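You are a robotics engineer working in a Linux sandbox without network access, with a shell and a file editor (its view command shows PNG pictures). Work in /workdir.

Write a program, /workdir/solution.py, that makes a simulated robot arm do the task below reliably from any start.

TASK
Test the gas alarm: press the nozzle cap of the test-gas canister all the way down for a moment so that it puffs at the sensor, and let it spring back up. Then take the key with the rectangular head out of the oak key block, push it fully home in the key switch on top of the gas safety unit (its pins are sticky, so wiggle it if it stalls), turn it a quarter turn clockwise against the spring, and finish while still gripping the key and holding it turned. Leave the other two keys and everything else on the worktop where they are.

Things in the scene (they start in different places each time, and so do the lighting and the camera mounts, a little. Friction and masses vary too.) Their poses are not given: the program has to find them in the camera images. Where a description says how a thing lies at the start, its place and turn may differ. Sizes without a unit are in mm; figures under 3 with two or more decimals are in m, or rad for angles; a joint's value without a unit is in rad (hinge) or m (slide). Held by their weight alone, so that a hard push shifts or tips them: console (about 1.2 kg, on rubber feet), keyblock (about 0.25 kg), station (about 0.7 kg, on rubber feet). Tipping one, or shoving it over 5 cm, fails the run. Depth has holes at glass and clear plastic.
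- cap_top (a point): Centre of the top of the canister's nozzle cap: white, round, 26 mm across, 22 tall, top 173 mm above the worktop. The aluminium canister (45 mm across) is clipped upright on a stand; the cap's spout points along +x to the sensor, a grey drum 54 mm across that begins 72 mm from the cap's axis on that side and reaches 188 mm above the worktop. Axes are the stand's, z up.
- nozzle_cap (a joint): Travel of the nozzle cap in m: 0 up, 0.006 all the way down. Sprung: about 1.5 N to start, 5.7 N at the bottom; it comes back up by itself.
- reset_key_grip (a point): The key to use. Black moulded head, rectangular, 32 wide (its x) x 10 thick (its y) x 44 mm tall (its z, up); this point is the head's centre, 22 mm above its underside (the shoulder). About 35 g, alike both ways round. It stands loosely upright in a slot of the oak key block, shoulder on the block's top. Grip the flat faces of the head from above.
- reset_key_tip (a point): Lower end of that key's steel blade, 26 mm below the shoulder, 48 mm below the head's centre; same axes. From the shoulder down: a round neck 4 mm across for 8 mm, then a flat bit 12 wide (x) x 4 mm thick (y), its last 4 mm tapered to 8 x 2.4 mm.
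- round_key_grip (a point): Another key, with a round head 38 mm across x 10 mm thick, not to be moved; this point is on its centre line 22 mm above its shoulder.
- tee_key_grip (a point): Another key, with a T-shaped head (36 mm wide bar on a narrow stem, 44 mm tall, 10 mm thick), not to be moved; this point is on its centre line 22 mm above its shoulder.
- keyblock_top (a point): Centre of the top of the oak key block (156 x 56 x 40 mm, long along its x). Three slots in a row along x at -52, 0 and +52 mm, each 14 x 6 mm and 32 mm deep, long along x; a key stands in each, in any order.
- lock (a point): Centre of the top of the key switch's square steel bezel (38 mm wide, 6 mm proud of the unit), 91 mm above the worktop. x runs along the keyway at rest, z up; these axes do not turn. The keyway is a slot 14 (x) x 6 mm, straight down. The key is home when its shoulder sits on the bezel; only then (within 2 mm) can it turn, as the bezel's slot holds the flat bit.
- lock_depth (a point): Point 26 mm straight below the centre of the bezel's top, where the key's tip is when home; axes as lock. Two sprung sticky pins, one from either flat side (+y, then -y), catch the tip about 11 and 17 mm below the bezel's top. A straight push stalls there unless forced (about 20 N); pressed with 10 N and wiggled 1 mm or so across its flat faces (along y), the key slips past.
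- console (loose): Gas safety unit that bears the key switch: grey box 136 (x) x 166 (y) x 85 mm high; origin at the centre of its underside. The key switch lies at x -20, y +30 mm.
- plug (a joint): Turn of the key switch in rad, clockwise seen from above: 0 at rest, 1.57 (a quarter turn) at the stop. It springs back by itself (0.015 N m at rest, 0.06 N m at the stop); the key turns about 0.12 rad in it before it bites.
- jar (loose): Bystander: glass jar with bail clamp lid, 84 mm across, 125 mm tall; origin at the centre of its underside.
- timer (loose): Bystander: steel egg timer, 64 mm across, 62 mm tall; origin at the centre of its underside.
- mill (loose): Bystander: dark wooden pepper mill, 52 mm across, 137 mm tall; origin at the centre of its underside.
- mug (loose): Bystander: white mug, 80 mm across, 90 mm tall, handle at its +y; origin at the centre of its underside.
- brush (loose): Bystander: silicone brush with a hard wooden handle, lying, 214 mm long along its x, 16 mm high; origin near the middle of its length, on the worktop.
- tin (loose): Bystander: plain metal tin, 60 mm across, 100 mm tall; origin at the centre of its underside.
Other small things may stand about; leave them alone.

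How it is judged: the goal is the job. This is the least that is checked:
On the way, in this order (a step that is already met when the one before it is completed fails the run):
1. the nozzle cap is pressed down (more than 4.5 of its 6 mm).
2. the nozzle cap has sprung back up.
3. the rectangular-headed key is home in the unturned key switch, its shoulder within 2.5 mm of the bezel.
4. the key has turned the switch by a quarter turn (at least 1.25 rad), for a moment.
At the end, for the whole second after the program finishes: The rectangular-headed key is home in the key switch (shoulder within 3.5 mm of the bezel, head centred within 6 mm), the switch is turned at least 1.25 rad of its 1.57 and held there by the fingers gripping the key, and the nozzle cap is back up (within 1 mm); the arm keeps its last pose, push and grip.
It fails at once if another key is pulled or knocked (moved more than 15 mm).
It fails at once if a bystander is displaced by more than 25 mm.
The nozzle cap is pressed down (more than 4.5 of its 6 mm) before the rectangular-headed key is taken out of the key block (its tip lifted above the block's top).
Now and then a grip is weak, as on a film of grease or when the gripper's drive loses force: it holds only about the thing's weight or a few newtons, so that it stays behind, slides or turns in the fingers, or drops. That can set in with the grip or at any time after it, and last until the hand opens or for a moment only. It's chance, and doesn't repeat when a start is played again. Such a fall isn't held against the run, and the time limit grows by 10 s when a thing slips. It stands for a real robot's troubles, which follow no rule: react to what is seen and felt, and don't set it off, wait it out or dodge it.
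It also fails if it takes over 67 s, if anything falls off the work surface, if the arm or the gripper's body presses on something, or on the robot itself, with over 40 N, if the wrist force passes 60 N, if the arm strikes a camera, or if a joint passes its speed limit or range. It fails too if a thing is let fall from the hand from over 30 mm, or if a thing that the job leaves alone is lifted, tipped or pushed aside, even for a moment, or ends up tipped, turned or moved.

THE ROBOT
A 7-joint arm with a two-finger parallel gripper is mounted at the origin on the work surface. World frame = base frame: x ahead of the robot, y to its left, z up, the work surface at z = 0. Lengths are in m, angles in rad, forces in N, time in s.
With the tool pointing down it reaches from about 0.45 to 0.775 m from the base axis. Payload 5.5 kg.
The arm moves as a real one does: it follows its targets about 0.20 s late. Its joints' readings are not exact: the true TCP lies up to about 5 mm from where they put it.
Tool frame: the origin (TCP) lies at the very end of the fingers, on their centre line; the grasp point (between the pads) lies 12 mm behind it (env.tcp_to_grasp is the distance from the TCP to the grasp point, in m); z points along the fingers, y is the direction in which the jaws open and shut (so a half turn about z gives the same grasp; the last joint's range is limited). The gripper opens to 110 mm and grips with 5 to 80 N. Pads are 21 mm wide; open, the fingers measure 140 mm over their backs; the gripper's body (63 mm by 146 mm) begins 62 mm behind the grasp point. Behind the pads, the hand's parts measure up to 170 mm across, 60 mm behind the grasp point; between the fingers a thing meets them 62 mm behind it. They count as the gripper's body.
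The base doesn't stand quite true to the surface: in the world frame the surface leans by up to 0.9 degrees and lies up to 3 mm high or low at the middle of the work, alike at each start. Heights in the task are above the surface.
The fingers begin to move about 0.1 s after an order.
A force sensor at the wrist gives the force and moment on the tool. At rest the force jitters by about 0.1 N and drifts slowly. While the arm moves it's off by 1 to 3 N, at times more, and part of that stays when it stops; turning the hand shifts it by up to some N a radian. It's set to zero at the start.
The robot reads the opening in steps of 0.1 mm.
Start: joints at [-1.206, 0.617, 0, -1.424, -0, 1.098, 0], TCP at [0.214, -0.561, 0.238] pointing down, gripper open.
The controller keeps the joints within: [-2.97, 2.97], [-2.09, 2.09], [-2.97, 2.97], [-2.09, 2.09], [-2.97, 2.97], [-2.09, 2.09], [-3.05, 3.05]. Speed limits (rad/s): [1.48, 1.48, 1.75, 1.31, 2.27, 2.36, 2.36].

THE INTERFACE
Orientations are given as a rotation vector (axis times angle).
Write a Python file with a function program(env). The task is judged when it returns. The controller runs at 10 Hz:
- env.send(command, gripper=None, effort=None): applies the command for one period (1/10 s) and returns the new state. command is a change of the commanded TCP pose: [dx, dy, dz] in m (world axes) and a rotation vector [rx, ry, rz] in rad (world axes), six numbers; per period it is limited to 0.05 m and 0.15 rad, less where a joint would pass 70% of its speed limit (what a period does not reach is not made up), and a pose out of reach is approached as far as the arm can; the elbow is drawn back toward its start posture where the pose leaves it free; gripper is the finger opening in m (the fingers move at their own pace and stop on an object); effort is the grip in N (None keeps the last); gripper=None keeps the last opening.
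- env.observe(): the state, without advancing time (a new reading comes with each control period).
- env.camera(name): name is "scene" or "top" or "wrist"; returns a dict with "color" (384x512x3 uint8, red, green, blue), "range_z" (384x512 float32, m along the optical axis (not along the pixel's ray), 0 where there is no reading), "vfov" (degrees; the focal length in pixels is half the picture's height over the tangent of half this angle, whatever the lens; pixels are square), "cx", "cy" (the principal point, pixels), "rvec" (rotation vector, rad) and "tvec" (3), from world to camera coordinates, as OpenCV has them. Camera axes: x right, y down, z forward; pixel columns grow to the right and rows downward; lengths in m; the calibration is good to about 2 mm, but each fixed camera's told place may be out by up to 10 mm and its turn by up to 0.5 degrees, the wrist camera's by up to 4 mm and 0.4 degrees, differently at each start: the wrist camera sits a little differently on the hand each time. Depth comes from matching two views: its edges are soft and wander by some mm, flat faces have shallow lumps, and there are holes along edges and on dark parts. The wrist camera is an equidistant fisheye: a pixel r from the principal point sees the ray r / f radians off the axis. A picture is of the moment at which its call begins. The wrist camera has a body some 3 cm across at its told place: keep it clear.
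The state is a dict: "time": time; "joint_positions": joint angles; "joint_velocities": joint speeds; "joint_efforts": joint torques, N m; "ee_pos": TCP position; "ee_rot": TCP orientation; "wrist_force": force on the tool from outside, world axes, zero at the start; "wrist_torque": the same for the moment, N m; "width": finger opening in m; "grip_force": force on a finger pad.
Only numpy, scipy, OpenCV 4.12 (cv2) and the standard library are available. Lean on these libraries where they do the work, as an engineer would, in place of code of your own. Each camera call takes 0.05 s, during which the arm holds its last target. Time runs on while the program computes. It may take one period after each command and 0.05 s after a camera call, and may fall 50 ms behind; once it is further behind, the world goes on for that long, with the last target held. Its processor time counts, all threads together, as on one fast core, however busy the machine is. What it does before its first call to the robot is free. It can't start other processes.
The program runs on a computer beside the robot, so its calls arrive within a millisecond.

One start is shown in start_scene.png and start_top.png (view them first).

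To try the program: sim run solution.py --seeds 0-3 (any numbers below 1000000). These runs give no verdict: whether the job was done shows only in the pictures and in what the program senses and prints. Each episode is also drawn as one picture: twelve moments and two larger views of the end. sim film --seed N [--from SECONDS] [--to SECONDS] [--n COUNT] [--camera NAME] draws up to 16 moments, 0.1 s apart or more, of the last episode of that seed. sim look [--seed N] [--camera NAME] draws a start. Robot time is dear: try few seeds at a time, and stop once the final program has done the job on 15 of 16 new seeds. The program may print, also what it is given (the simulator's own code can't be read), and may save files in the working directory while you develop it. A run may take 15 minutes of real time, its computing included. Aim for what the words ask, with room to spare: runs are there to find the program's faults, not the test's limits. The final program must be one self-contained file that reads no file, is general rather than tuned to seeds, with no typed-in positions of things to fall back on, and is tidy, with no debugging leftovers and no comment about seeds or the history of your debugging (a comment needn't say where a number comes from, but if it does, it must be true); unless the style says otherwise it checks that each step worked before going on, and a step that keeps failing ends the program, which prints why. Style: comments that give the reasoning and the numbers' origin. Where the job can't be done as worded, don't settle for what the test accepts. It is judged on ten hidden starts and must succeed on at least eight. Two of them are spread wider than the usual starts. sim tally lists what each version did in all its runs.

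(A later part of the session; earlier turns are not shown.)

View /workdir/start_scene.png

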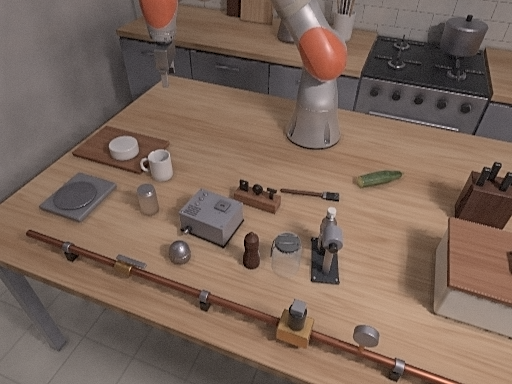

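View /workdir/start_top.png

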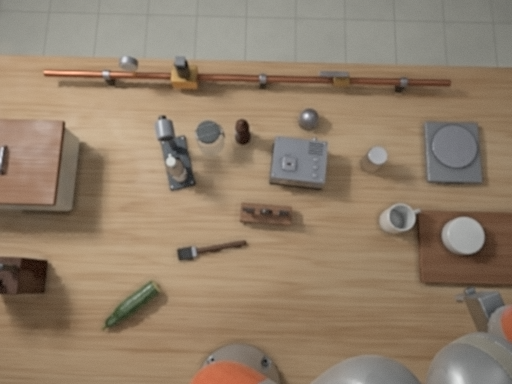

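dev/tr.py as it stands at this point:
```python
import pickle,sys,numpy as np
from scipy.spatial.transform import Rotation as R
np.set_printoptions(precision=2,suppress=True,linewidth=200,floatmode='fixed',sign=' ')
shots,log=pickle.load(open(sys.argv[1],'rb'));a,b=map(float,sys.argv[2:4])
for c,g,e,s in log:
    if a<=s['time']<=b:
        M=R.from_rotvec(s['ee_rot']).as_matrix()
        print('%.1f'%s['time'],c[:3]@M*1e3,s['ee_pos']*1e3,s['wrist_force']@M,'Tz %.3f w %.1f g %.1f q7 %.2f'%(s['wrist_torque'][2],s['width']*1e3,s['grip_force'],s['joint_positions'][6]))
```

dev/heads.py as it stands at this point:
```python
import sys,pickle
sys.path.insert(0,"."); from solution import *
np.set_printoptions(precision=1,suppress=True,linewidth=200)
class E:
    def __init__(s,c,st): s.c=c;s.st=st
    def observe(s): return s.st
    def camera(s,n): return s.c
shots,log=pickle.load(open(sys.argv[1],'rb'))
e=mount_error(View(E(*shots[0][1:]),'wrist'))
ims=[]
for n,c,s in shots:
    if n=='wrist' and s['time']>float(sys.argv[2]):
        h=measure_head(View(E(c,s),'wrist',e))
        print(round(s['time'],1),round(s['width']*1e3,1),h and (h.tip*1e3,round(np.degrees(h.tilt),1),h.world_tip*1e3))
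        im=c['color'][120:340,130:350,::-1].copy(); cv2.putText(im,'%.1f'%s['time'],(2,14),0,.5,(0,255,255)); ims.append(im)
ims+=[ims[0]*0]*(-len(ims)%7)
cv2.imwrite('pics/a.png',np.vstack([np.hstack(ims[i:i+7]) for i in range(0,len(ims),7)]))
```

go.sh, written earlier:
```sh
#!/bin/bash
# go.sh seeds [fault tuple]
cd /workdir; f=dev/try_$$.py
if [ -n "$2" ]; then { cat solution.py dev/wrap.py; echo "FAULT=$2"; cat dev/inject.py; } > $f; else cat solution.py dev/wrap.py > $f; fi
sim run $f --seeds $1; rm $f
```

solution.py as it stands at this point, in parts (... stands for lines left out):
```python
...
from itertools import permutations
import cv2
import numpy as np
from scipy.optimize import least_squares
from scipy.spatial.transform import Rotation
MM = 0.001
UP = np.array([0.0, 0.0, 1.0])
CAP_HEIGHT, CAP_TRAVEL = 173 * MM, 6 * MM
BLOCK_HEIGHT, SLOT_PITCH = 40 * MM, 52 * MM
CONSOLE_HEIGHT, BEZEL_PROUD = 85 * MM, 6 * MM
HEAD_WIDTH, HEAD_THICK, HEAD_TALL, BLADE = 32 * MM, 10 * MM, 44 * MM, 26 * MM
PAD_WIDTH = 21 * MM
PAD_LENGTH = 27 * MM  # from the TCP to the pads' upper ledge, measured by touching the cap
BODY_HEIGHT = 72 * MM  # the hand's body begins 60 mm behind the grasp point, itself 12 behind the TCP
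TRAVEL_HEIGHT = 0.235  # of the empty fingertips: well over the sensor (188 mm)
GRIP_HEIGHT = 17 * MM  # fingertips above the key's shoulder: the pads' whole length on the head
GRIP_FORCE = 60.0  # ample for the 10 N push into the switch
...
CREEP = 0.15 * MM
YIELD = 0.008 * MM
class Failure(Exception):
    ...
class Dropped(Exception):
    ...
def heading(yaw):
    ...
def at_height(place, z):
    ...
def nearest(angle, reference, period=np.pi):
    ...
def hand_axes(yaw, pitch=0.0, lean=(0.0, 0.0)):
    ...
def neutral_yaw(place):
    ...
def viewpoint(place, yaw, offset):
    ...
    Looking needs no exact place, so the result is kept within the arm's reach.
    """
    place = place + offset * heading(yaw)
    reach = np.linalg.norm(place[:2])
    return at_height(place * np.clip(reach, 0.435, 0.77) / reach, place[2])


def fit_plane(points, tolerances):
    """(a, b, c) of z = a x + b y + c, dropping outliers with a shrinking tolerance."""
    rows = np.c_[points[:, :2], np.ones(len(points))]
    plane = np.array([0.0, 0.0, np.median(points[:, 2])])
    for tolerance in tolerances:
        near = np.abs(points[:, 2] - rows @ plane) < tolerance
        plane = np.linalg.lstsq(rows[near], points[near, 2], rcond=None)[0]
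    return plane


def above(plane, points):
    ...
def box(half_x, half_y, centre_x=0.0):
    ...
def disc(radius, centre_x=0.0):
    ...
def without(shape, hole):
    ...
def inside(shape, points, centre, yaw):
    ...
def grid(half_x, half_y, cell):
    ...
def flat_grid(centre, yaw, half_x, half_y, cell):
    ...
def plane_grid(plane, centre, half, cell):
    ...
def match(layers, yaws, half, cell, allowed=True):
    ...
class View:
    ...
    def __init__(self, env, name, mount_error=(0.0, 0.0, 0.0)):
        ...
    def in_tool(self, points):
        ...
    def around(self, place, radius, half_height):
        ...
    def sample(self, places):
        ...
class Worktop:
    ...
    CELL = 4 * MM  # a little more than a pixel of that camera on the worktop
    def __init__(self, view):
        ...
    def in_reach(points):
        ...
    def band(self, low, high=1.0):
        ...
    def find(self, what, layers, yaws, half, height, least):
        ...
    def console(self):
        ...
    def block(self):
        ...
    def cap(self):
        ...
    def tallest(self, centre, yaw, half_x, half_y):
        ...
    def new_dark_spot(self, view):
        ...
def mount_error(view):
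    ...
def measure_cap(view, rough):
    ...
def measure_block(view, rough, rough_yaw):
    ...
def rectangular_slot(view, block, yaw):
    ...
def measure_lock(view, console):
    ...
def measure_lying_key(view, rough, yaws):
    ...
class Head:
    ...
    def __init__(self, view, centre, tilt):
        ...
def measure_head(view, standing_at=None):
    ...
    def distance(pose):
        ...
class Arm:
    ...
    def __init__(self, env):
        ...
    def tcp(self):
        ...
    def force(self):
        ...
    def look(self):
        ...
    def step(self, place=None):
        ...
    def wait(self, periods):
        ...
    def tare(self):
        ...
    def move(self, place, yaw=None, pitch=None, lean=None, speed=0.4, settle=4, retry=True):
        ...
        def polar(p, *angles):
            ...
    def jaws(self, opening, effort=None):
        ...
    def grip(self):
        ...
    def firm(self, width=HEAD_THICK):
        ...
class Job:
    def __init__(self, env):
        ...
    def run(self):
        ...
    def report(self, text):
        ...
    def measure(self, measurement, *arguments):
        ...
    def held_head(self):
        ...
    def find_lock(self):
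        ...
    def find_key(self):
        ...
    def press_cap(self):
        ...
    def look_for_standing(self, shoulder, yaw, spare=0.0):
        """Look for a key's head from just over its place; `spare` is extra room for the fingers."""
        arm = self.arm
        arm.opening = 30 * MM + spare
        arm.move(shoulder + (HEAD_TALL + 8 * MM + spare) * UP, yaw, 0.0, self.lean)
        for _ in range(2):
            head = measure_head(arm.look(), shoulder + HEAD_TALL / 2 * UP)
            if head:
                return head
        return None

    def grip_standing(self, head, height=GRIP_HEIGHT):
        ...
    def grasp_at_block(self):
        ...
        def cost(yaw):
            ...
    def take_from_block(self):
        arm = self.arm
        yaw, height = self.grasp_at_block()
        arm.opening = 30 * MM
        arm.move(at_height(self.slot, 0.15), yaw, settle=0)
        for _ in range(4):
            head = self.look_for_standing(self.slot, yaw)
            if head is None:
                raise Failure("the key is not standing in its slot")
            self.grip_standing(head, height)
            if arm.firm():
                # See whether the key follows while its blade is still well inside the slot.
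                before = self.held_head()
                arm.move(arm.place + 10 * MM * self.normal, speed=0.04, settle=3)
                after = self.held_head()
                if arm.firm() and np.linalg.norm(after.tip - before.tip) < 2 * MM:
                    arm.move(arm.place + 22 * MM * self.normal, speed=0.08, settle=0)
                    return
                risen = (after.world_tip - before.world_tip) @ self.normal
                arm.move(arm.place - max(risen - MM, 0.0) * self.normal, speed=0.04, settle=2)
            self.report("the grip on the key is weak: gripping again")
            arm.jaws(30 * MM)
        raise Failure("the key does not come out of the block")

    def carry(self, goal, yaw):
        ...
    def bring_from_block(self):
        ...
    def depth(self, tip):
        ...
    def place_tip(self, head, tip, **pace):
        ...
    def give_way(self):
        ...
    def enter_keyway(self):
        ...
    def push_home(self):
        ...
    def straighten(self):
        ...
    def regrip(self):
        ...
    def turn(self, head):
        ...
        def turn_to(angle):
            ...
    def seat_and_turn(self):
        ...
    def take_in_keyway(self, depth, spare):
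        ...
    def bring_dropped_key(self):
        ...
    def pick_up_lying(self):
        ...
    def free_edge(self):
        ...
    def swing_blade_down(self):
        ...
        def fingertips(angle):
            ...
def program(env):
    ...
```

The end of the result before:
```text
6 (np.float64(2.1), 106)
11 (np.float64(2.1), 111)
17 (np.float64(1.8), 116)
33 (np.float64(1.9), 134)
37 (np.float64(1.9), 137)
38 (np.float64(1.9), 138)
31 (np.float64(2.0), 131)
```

```bash
cd /workdir; for s in 106 111 116 134; do dev/go.sh $s > /tmp/o$s & done; wait; cat /tmp/o106 /tmp/o111 /tmp/o116 /tmp/o134
```

```text
seed 106: ran (40.43 s, 1.38 s of it while the program computed)
  peaks (forces smoothed over 0.04 s; joint_speed as a share of its limit): {'wrist_N': 13.97, 'joint_speed': 0.48}
  printed:
     10.8 s  cap pressed 6.5 mm with 11.2 N
     13.1 s  the rectangular head is in slot 0 (margin 0.10)
     18.7 s  the grip on the key is weak: gripping again
     35.3 s  key 25.8 mm into the switch
     39.1 s  key turned to the stop (1.80 rad at the hand), held with 0.18 N m
    data/run_5596561888.pkl
seed 106 drawn, picture: /workdir/pics/film_78_106.png
1 run
seed 111: ran (36.27 s, 1.27 s of it while the program computed)
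  peaks (forces smoothed over 0.04 s; joint_speed as a share of its limit): {'wrist_N': 11.83, 'joint_speed': 0.51}
  printed:
     10.7 s  cap pressed 6.2 mm with 9.8 N
     13.3 s  the rectangular head is in slot 0 (margin 0.12)
     31.0 s  key 25.9 mm into the switch
     35.0 s  key turned to the stop (1.84 rad at the hand), held with 0.20 N m
    data/run_5590068893.pkl
seed 111 drawn, picture: /workdir/pics/film_77_111.png
1 run
seed 116: ran (37.44 s, 1.24 s of it while the program computed)
  peaks (forces smoothed over 0.04 s; joint_speed as a share of its limit): {'wrist_N': 14.5, 'joint_speed': 0.54}
  printed:
     11.1 s  cap pressed 6.2 mm with 8.3 N
     13.7 s  the rectangular head is in slot 1 (margin 0.13)
     32.2 s  key 26.2 mm into the switch
     36.1 s  key turned to the stop (1.82 rad at the hand), held with 0.17 N m
    data/run_5594618591.pkl
seed 116 drawn, picture: /workdir/pics/film_80_116.png
1 run
seed 134: ran (36.36 s, 1.26 s of it while the program computed)
  peaks (forces smoothed over 0.04 s; joint_speed as a share of its limit): {'wrist_N': 11.69, 'joint_speed': 0.54}
  printed:
     10.6 s  cap pressed 5.9 mm with 9.0 N
     13.1 s  the rectangular head is in slot 0 (margin 0.12)
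     31.3 s  key 25.9 mm into the switch
     35.1 s  key turned to the stop (1.80 rad at the hand), held with 0.18 N m
    data/run_5592475875.pkl
seed 134 drawn, picture: /workdir/pics/film_79_134.png
1 run
```

```bash
cd /workdir; { cat solution.py; cat <<'E'

def program(env):
    arm=Arm(env); az=-1.15
    arm.move(at_height(0.45*heading(az),0.06),az+np.pi+0.8)
    for r in np.arange(0.445,0.384,-0.005):
        arm.step(at_height(r*heading(az),0.06)); arm.wait(2)
        s=arm.state; print(round(r,3),round(np.hypot(*arm.tcp[:2]),4),arm.tcp[2].round(4),s['joint_positions'].round(2),Rotation.from_rotvec(s['ee_rot']).as_matrix()[:,2].round(3))
E
} > dev/reach.py; sim run dev/reach.py --seeds 106; sim film --seed 111 --from 15 --to 19.5 --n 8 --camera scene; python3 dev/tr.py data/run_5590068893.pkl 15 19.5 | awk 'NR%3==0'
```

```text
seed 106: ran (6.9 s)
  peaks (forces smoothed over 0.04 s; joint_speed as a share of its limit): {'wrist_N': 1.56, 'joint_speed': 0.49}
  printed:
    0.445 0.4462 0.06 [-1.27  0.66  0.15 -1.99 -0.18  0.51 -0.64] [ 0. -0. -1.]
    0.44 0.4413 0.06 [-1.27  0.65  0.14 -2.01 -0.18  0.5  -0.64] [-0. -0. -1.]
    0.435 0.4362 0.06 [-1.26  0.64  0.13 -2.02 -0.17  0.49 -0.65] [-0.  0. -1.]
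    0.43 0.4312 0.06 [-1.25  0.64  0.13 -2.03 -0.16  0.48 -0.66] [-0.  0. -1.]
    0.425 0.4262 0.06 [-1.25  0.63  0.12 -2.05 -0.16  0.47 -0.66] [-0.  0. -1.]
    0.42 0.4212 0.06 [-1.25  0.62  0.12 -2.06 -0.16  0.46 -0.66] [-0.  0. -1.]
    0.415 0.4162 0.06 [-1.25  0.62  0.12 -2.08 -0.16  0.46 -0.66] [-0.  0. -1.]
    0.41 0.4115 0.06 [-1.25  0.61  0.12 -2.09 -0.16  0.45 -0.66] [-0.  0. -1.]
    0.405 0.4097 0.0599 [-1.25  0.61  0.12 -2.09 -0.16  0.45 -0.66] [-0.001  0.002 -1.   ]
    0.4 0.4088 0.0597 [-1.25  0.61  0.12 -2.09 -0.15  0.45 -0.66] [-0.002  0.005 -1.   ]
    0.395 0.4079 0.0595 [-1.24  0.61  0.11 -2.09 -0.14  0.45 -0.67] [-0.004  0.008 -1.   ]
    0.39 0.407 0.0593 [-1.24  0.61  0.11 -2.09 -0.14  0.46 -0.68] [-0.005  0.011 -1.   ]
    0.385 0.4061 0.0592 [-1.24  0.61  0.11 -2.09 -0.14  0.46 -0.68] [-0.006  0.014 -1.   ]
seed 106 drawn, picture: /workdir/pics/film_81_106.png
1 run
picture: /workdir/pics/part_1_111.png
15.3 [ 0.00 -0.02 19.16] [664.81 -27.42 138.98] [ 0.37  0.70 -1.30] Tz -0.003 w 30.0 g 0.0 q7 -1.72
15.6 [ 0.00  0.00  0.00] [664.48 -27.33 101.20] [ 0.11  1.12  1.28] Tz 0.000 w 30.0 g 0.0 q7 -1.74
15.9 [ 0.00  0.00  0.00] [664.45 -27.35  92.93] [-0.02  0.24 -0.36] Tz -0.004 w 30.0 g 0.0 q7 -1.75
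16.2 [ 0.00 -0.02  2.57] [664.68 -26.67  92.43] [-0.21  0.48 -0.18] Tz -0.007 w 30.0 g 0.0 q7 -1.76
16.5 [ 0.00 -0.04  5.13] [664.84 -26.22  82.76] [-0.20  0.49 -0.39] Tz -0.003 w 30.0 g 0.0 q7 -1.77
16.8 [ 0.00  0.00  0.00] [664.72 -26.19  70.74] [-0.13  0.25  0.07] Tz 0.010 w 30.0 g 0.0 q7 -1.78
17.1 [ 0.00  0.00  0.00] [664.77 -26.21  69.49] [-0.08  0.46 -0.16] Tz -0.008 w 30.0 g 0.0 q7 -1.79
17.5 [-0.00  0.00 -1.11] [664.78 -26.20  69.48] [ 0.03  0.55  0.47] Tz 0.004 w 9.7 g 60.0 q7 -1.79
17.8 [-0.00  0.00 -2.22] [664.78 -26.20  73.62] [ 0.08  0.12  0.42] Tz 0.011 w 9.7 g 60.0 q7 -1.80
18.1 [ 0.00  0.00  0.00] [664.87 -26.20  78.83] [ 0.22  0.23  0.19] Tz 0.012 w 9.7 g 60.0 q7 -1.81
18.4 [-0.00  0.00 -4.89] [664.81 -26.18  80.60] [ 0.02  0.50  1.19] Tz -0.001 w 9.7 g 60.0 q7 -1.81
18.7 [ 0.00  0.00 -2.44] [665.01 -26.19  94.06] [-0.02 -0.11  0.48] Tz 0.005 w 9.7 g 60.0 q7 -1.82
19.0 [ -0.01   0.12 -13.82] [664.97 -26.17 108.89] [ 1.08  0.29  1.99] Tz 0.001 w 9.7 g 60.0 q7 -1.82
19.3 [ -0.02   0.15 -18.43] [665.26 -26.21 150.18] [ 0.27 -0.50 -0.08] Tz 0.000 w 9.7 g 60.0 q7 -1.83
```

View /workdir/pics/part_1_111.png

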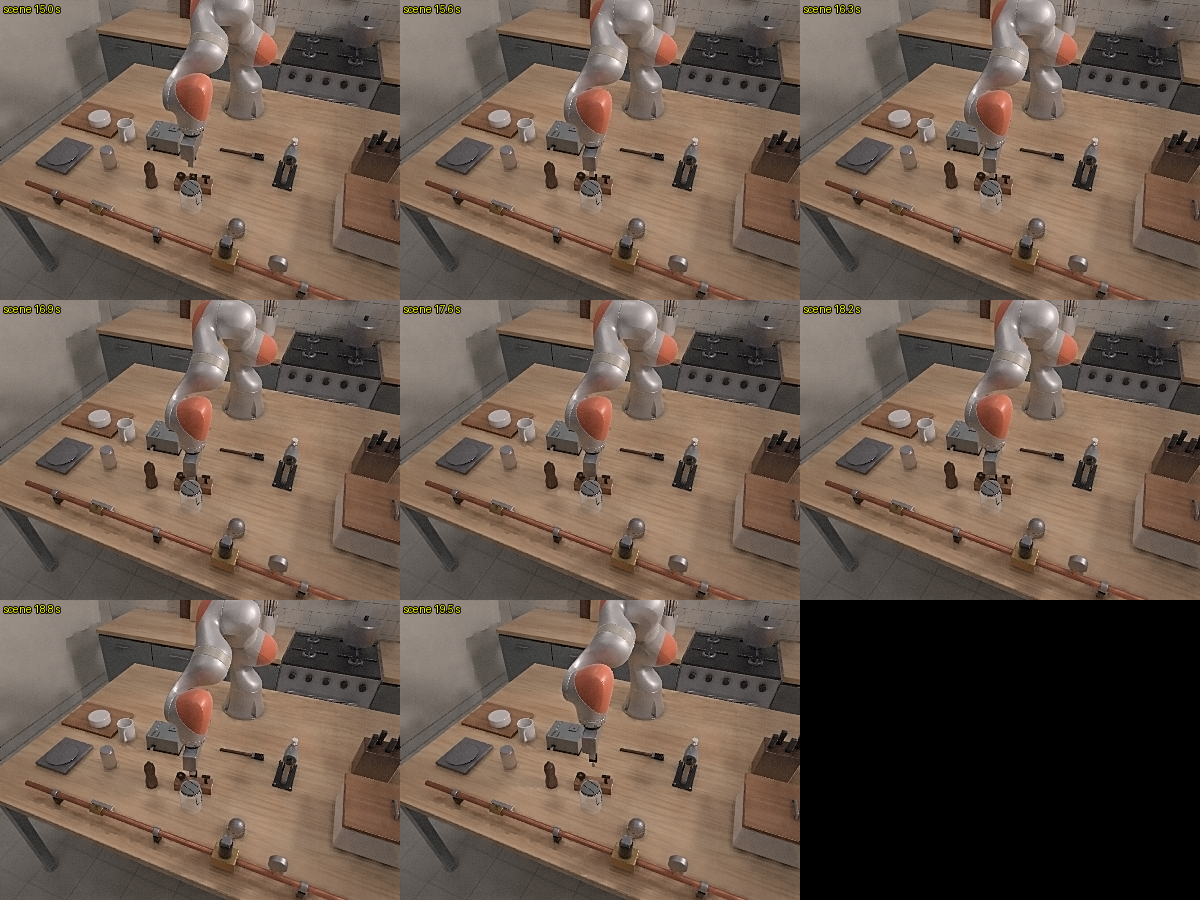

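```bash
cd /workdir; python3 - <<'E'
s=open('solution.py').read()
def rep(a,b):
    global s
    assert s.count(a)==1,a
    s=s.replace(a,b)
rep('''def fit_plane(''','''def reach_pitch(place, yaw):
    """The pitch that leans the wrist outward over a key that stands very near the base.

    The elbow was measured to reach its limit with the wrist 0.41 m from the base axis. The wrist
    is 0.28 m behind the TCP.
    """
    reach = np.linalg.norm(place[:2])
    outward = heading(yaw) @ place / reach + 1e-9
    return np.clip(-max(0.425 - reach, 0.0) / (0.28 * outward), -0.15, 0.15)


def fit_plane(''')
rep("spare) * UP, yaw, 0.0, self.lean)","spare) * UP, yaw, reach_pitch(shoulder, yaw), self.lean)")
rep("arm.move(at_height(self.slot, 0.15), yaw, settle=0)","arm.move(at_height(self.slot, 0.15), yaw, reach_pitch(self.slot, yaw), settle=0)")
open('solution.py','w').write(s)
E
sed 's/max(0.425 - reach/max(0.47 - reach/' solution.py | cat - dev/wrap.py > dev/try.py; sim run dev/try.py --seeds 106 | tee /tmp/o; f=$(grep -o 'data/run.*pkl' /tmp/o); python3 dev/heads.py $f 15;  python3 dev/tr.py $f 16.5 18 | head -3; python3 -m pyflakes solution.py; awk 'length>115' solution.py
```

```text
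seed 106: ran (36.21 s, 1.21 s of it while the program computed)
  peaks (forces smoothed over 0.04 s; joint_speed as a share of its limit): {'wrist_N': 13.3, 'joint_speed': 0.47}
  printed:
     10.7 s  cap pressed 6.5 mm with 10.5 N
     12.9 s  the rectangular head is in slot 0 (margin 0.10)
     31.1 s  key 25.8 mm into the switch
     34.9 s  key turned to the stop (1.80 rad at the hand), held with 0.17 N m
    data/run_5664940842.pkl
seed 106 drawn, picture: /workdir/pics/film_82_106.png
1 run
15.5 30.0 (array([-29.5,   0. ,  74. ]), np.float64(-15.3), array([445.5,   5.5,  17. ]))
17.3 9.7 (array([-6.6,  0. , 42.7]), np.float64(-8.6), array([434.6,  -8.8,  16.5]))
18.1 9.7 (array([-6.3,  0. , 42.7]), np.float64(-8.3), array([434.5,  -9. ,  26.2]))
21.0 9.7 (array([-6.3,  0. , 42.8]), np.float64(-8.3), array([ 571.9, -178.5,  168.8]))
21.9 9.7 (array([-6.3,  0. , 42.8]), np.float64(-8.2), array([ 580.9, -195.9,  106.2]))
22.1 9.7 (array([-6.3,  0. , 42.8]), np.float64(-8.2), array([ 580.9, -195.9,  105.9]))
26.0 9.7 (array([-6.3,  0. , 42.8]), np.float64(-8.2), array([ 575.5, -166.2,   83.9]))
26.1 9.7 (array([-6.2,  0. , 42.8]), np.float64(-8.2), array([ 575.5, -166.2,   83.8]))
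31.1 9.7 (array([-6.5,  0. , 42.7]), np.float64(-8.4), array([ 575.9, -165.8,   66.3]))
34.8 9.7 (array([-6.5,  0. , 42.8]), np.float64(-8.5), array([ 576.2, -165.9,   66.5]))
16.6 [-0.27 -0.01  1.71] [434.97  -8.91  65.36] [ 0.20  0.27  0.05] Tz 0.007 w 30.0 g 0.0 q7 -0.59
16.7 [ 0.00  0.00  0.00] [434.96  -8.92  62.19] [ 0.33  0.20  0.42] Tz 0.005 w 30.0 g 0.0 q7 -0.59
16.8 [ 0.00  0.00  0.00] [434.95  -8.93  60.61] [ 0.59  0.25  0.35] Tz 0.002 w 30.0 g 0.0 q7 -0.60
```

```bash
cd /workdir; python3 - <<'E'
import pickle
for f in('data/run_5664940842.pkl','data/run_5596561888.pkl'):
    print([s['joint_positions'][3].round(2) for c,g,e,s in pickle.load(open(f,'rb'))[1] if 17.0<s['time']<17.3])
E
sim run solution.py --seeds 2000-2015
```

```text
[np.float64(-1.93), np.float64(-1.93), np.float64(-1.93)]
[np.float64(-2.01), np.float64(-2.01), np.float64(-2.01)]
seed 2000: ran (36.34 s, 1.34 s of it while the program computed)
  peaks (forces smoothed over 0.04 s; joint_speed as a share of its limit): {'wrist_N': 11.87, 'joint_speed': 0.51}
  printed:
     10.8 s  cap pressed 6.1 mm with 9.9 N
     13.1 s  the rectangular head is in slot 1 (margin 0.14)
     31.1 s  key 25.6 mm into the switch
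     35.0 s  key turned to the stop (1.82 rad at the hand), held with 0.20 N m
seed 2001: ran (36.46 s, 1.26 s of it while the program computed)
  peaks (forces smoothed over 0.04 s; joint_speed as a share of its limit): {'wrist_N': 13.45, 'joint_speed': 0.5}
  printed:
     10.7 s  cap pressed 6.2 mm with 10.5 N
     13.1 s  the rectangular head is in slot 1 (margin 0.16)
     31.4 s  key 25.9 mm into the switch
     35.2 s  key turned to the stop (1.80 rad at the hand), held with 0.17 N m
seed 2002: ran (35.95 s, 1.15 s of it while the program computed)
  peaks (forces smoothed over 0.04 s; joint_speed as a share of its limit): {'wrist_N': 10.96, 'joint_speed': 0.51}
  printed:
     10.8 s  cap pressed 6.1 mm with 8.6 N
     13.2 s  the rectangular head is in slot -1 (margin 0.09)
     30.8 s  key 25.7 mm into the switch
     34.6 s  key turned to the stop (1.82 rad at the hand), held with 0.20 N m
seed 2003: ran (36.99 s, 1.19 s of it while the program computed)
  peaks (forces smoothed over 0.04 s; joint_speed as a share of its limit): {'wrist_N': 12.28, 'joint_speed': 0.51}
  printed:
     10.8 s  cap pressed 6.1 mm with 9.8 N
     13.3 s  the rectangular head is in slot 1 (margin 0.13)
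     31.7 s  key 26.1 mm into the switch
     35.7 s  key turned to the stop (1.84 rad at the hand), held with 0.20 N m
seed 2004: ran (36.28 s, 1.28 s of it while the program computed)
  peaks (forces smoothed over 0.04 s; joint_speed as a share of its limit): {'wrist_N': 13.6, 'joint_speed': 0.48}
  printed:
     10.7 s  cap pressed 6.2 mm with 10.9 N
     12.7 s  the rectangular head is in slot -1 (margin 0.12)
     31.1 s  key 25.9 mm into the switch
     35.0 s  key turned to the stop (1.82 rad at the hand), held with 0.17 N m
seed 2005: ran (36.65 s, 1.25 s of it while the program computed)
  peaks (forces smoothed over 0.04 s; joint_speed as a share of its limit): {'wrist_N': 13.16, 'joint_speed': 0.49}
  printed:
     10.9 s  cap pressed 6.3 mm with 10.4 N
     13.2 s  the rectangular head is in slot 0 (margin 0.13)
     31.4 s  key 26.2 mm into the switch
     35.4 s  key turned to the stop (1.84 rad at the hand), held with 0.17 N m
seed 2006: ran (36.04 s, 1.24 s of it while the program computed)
  peaks (forces smoothed over 0.04 s; joint_speed as a share of its limit): {'wrist_N': 12.78, 'joint_speed': 0.5}
  printed:
     10.9 s  cap pressed 6.1 mm with 10.6 N
     13.3 s  the rectangular head is in slot -1 (margin 0.15)
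     30.9 s  key 25.6 mm into the switch
     34.7 s  key turned to the stop (1.80 rad at the hand), held with 0.18 N m
seed 2007: ran (36.57 s, 1.27 s of it while the program computed)
  peaks (forces smoothed over 0.04 s; joint_speed as a share of its limit): {'wrist_N': 12.2, 'joint_speed': 0.54}
  printed:
     10.9 s  cap pressed 6.3 mm with 10.0 N
     13.1 s  the rectangular head is in slot 1 (margin 0.11)
     31.4 s  key 26.3 mm into the switch
     35.3 s  key turned to the stop (1.82 rad at the hand), held with 0.15 N m
seed 2008: ran (36.82 s, 1.12 s of it while the program computed)
  peaks (forces smoothed over 0.04 s; joint_speed as a share of its limit): {'wrist_N': 12.26, 'joint_speed': 0.52}
  printed:
     11.1 s  cap pressed 6.3 mm with 9.9 N
     13.4 s  the rectangular head is in slot -1 (margin 0.11)
     31.7 s  key 25.6 mm into the switch
     35.5 s  key turned to the stop (1.80 rad at the hand), held with 0.17 N m
seed 2009: ran (35.09 s, 1.19 s of it while the program computed)
  peaks (forces smoothed over 0.04 s; joint_speed as a share of its limit): {'wrist_N': 12.62, 'joint_speed': 0.48}
  printed:
     10.3 s  cap pressed 5.9 mm with 8.7 N
     12.2 s  the rectangular head is in slot 0 (margin 0.10)
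     29.9 s  key 25.5 mm into the switch
     33.8 s  key turned to the stop (1.82 rad at the hand), held with 0.15 N m
seed 2010: ran (36.07 s, 1.17 s of it while the program computed)
  peaks (forces smoothed over 0.04 s; joint_speed as a share of its limit): {'wrist_N': 13.13, 'joint_speed': 0.52}
  printed:
     10.8 s  cap pressed 6.2 mm with 10.5 N
     13.1 s  the rectangular head is in slot 1 (margin 0.10)
     31.0 s  key 26.2 mm into the switch
     34.8 s  key turned to the stop (1.80 rad at the hand), held with 0.19 N m
seed 2011: ran (35.8 s, 1.2 s of it while the program computed)
  peaks (forces smoothed over 0.04 s; joint_speed as a share of its limit): {'wrist_N': 12.48, 'joint_speed': 0.52}
  printed:
     10.7 s  cap pressed 6.1 mm with 10.2 N
     13.2 s  the rectangular head is in slot -1 (margin 0.12)
     30.4 s  key 25.5 mm into the switch
     34.5 s  key turned to the stop (1.86 rad at the hand), held with 0.21 N m
seed 2012: ran (35.78 s, 1.38 s of it while the program computed)
  peaks (forces smoothed over 0.04 s; joint_speed as a share of its limit): {'wrist_N': 10.9, 'joint_speed': 0.52}
  printed:
     10.9 s  cap pressed 6.0 mm with 8.2 N
     13.0 s  the rectangular head is in slot 1 (margin 0.15)
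     30.6 s  key 25.8 mm into the switch
     34.5 s  key turned to the stop (1.82 rad at the hand), held with 0.21 N m
seed 2013: ran (35.4 s, 1.2 s of it while the program computed)
  peaks (forces smoothed over 0.04 s; joint_speed as a share of its limit): {'wrist_N': 12.35, 'joint_speed': 0.49}
  printed:
     10.5 s  cap pressed 5.9 mm with 10.1 N
     12.4 s  the rectangular head is in slot 0 (margin 0.12)
     30.3 s  key 25.9 mm into the switch
     34.1 s  key turned to the stop (1.80 rad at the hand), held with 0.17 N m
seed 2014: ran (35.69 s, 1.29 s of it while the program computed)
  peaks (forces smoothed over 0.04 s; joint_speed as a share of its limit): {'wrist_N': 12.26, 'joint_speed': 0.49}
  printed:
     10.6 s  cap pressed 6.0 mm with 8.2 N
     12.8 s  the rectangular head is in slot 0 (margin 0.13)
     30.4 s  key 25.7 mm into the switch
     34.4 s  key turned to the stop (1.84 rad at the hand), held with 0.20 N m
seed 2015: ran (35.93 s, 1.23 s of it while the program computed)
  peaks (forces smoothed over 0.04 s; joint_speed as a share of its limit): {'wrist_N': 11.47, 'joint_speed': 0.5}
  printed:
     10.7 s  cap pressed 6.1 mm with 9.2 N
     13.0 s  the rectangular head is in slot 0 (margin 0.12)
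     30.7 s  key 25.7 mm into the switch
     34.6 s  key turned to the stop (1.82 rad at the hand), held with 0.17 N m
seed 2000 drawn, picture: /workdir/pics/film_98_2000.png
seed 2001 drawn, picture: /workdir/pics/film_98_2001.png
seed 2002 drawn, picture: /workdir/pics/film_98_2002.png
seed 2003 drawn, picture: /workdir/pics/film_98_2003.png
seed 2004 drawn, picture: /workdir/pics/film_98_2004.png
seed 2005 drawn, picture: /workdir/pics/film_98_2005.png
seed 2006 drawn, picture: /workdir/pics/film_98_2006.png
seed 2007 drawn, picture: /workdir/pics/film_98_2007.png
seed 2008 drawn, picture: /workdir/pics/film_98_2008.png
seed 2009 drawn, picture: /workdir/pics/film_98_2009.png
seed 2010 drawn, picture: /workdir/pics/film_98_2010.png
seed 2011 drawn, picture: /workdir/pics/film_98_2011.png
seed 2012 drawn, picture: /workdir/pics/film_98_2012.png
seed 2013 drawn, picture: /workdir/pics/film_98_2013.png
seed 2014 drawn, picture: /workdir/pics/film_98_2014.png
seed 2015 drawn, picture: /workdir/pics/film_98_2015.png
16 run
```

```bash
cd /workdir; python3 - <<'E'
import cv2,numpy as np
for k in (0,1):
    t=[]
    for s in range(2000+8*k,2008+8*k):
        im=cv2.imread(f'pics/film_98_{s}.png')
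        z=lambda a:cv2.resize(a[70:200,20:280],None,fx=1.6,fy=1.6,interpolation=cv2.INTER_CUBIC)
        a,b=z(im[0:225,0:300]),z(im[450:675,900:1200])
        w=cv2.resize(im[800:1020,180:400],(208,208))
        t.append(np.hstack([a,b,w]))
    cv2.imwrite(f'pics/end{k}.png',np.vstack([np.hstack(t[i:i+2]) for i in range(0,8,2)]))
    if k==0: first=cv2.imread('pics/end0.png')
cv2.imwrite('pics/end.png',np.vstack([first,cv2.imread('pics/end1.png')]))
E
sim tally | tail -30; grep -n "print\|seed\|open(" solution.py; wc -l solution.py
```

View /workdir/pics/end.png

```text
versions 1-9: 68 runs
version 10, dev/try_754.py: 1 runs, on seeds 18; peak wrist force 11 N, highest fall 4 mm, largest shift of a thing to be left alone 0 mm
version 11, dev/try_755.py: 1 runs, on seeds 19; peak wrist force 12 N, highest fall 0 mm, largest shift of a thing to be left alone 0 mm
version 12, dev/try_753.py: 1 runs, on seeds 17; peak wrist force 11 N, highest fall 26 mm, largest shift of a thing to be left alone 0 mm
version 13, dev/try_752.py: 1 runs, on seeds 15; peak wrist force 11 N, highest fall 116 mm, largest shift of a thing to be left alone 0 mm
version 14, dev/try_10746.py: 1 runs, on seeds 20; peak wrist force 12 N, highest fall 54 mm, largest shift of a thing to be left alone 0 mm
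version 15, dev/try_10747.py: 1 runs, on seeds 21; peak wrist force 13 N, highest fall 0 mm, largest shift of a thing to be left alone 0 mm
version 16, dev/try_10748.py: 1 runs, on seeds 22; peak wrist force 12 N, highest fall 11 mm, largest shift of a thing to be left alone 0 mm
version 17, dev/try_10745.py: 1 runs, on seeds 15; peak wrist force 11 N, highest fall 112 mm, largest shift of a thing to be left alone 0 mm
version 18, dev/try_27360.py: 4 runs, on seeds 106,111,116,134; peak wrist force 14 N, highest fall 0 mm, largest shift of a thing to be left alone 0 mm
version 19, dev/reach.py: 1 runs, on seeds 106; peak wrist force 2 N, highest fall 0 mm, largest shift of a thing to be left alone 0 mm
version 20, dev/try.py: 1 runs, on seeds 106; peak wrist force 13 N, highest fall 0 mm, largest shift of a thing to be left alone 0 mm
version 21, solution.py as it stands: 16 runs, on seeds 2000-2015; peak wrist force 14 N, highest fall 0 mm, largest shift of a thing to be left alone 0 mm
595:        print(f"{self.arm.state['time']:5.1f} s  {text}")
1037:        print(f"Stopped: {reason}.")
1037 solution.py
```

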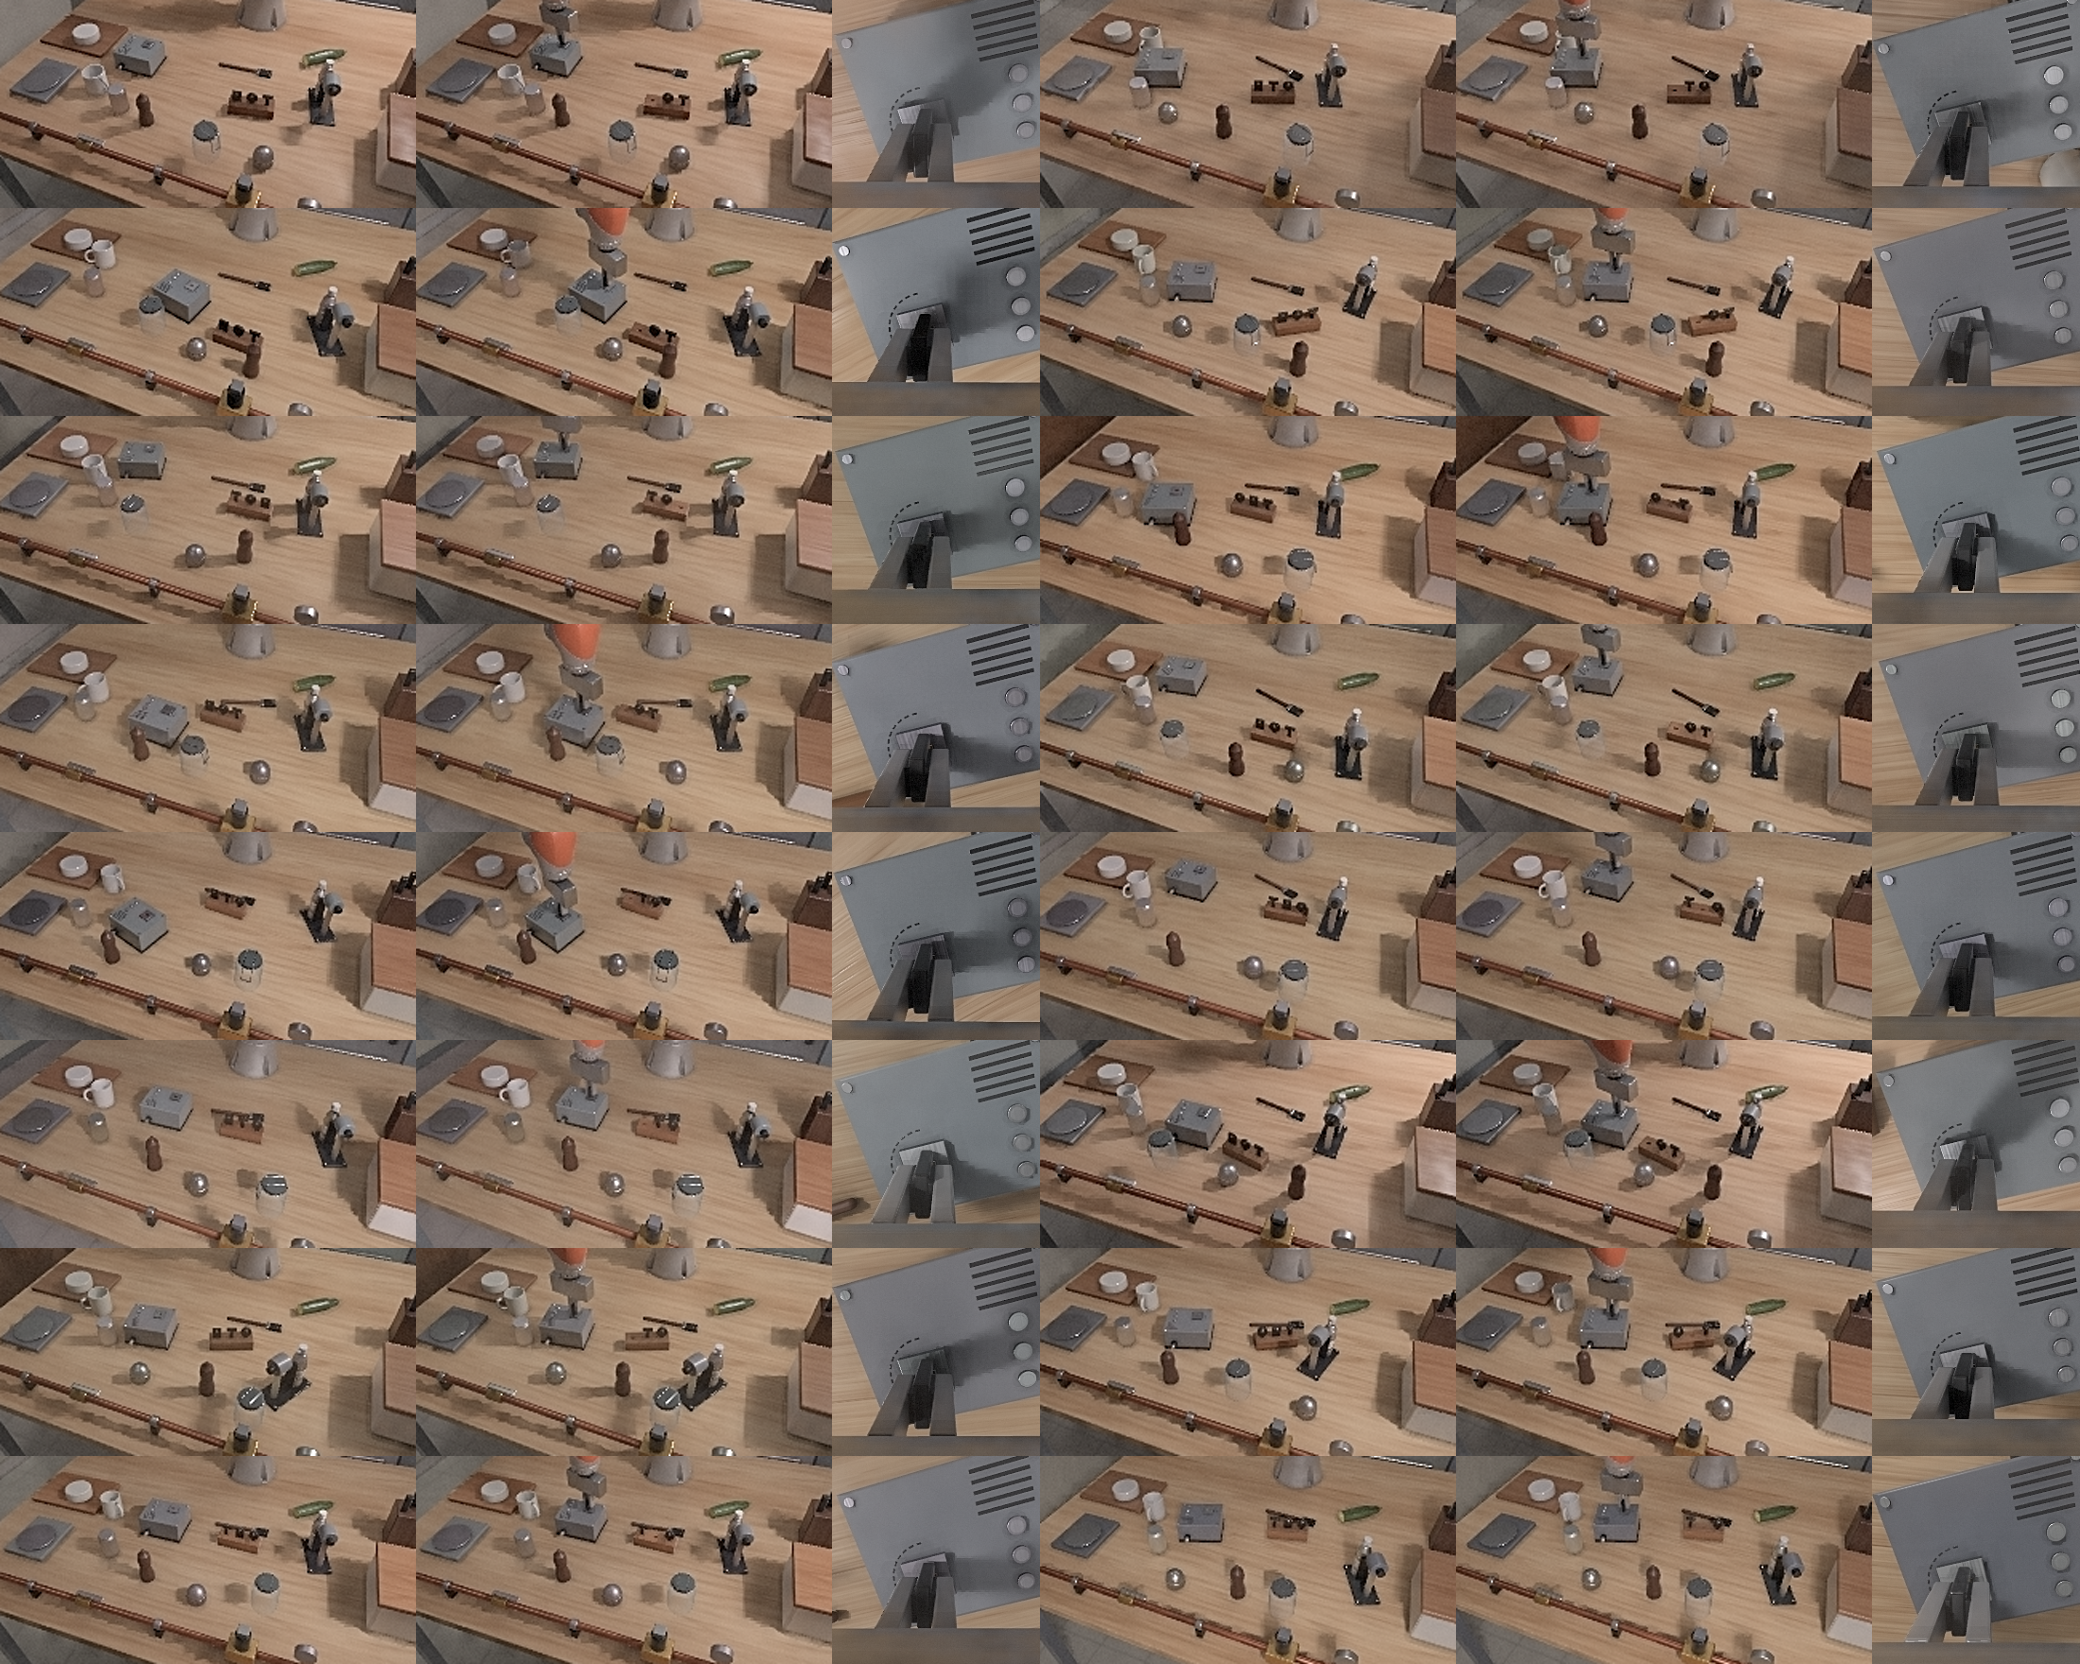

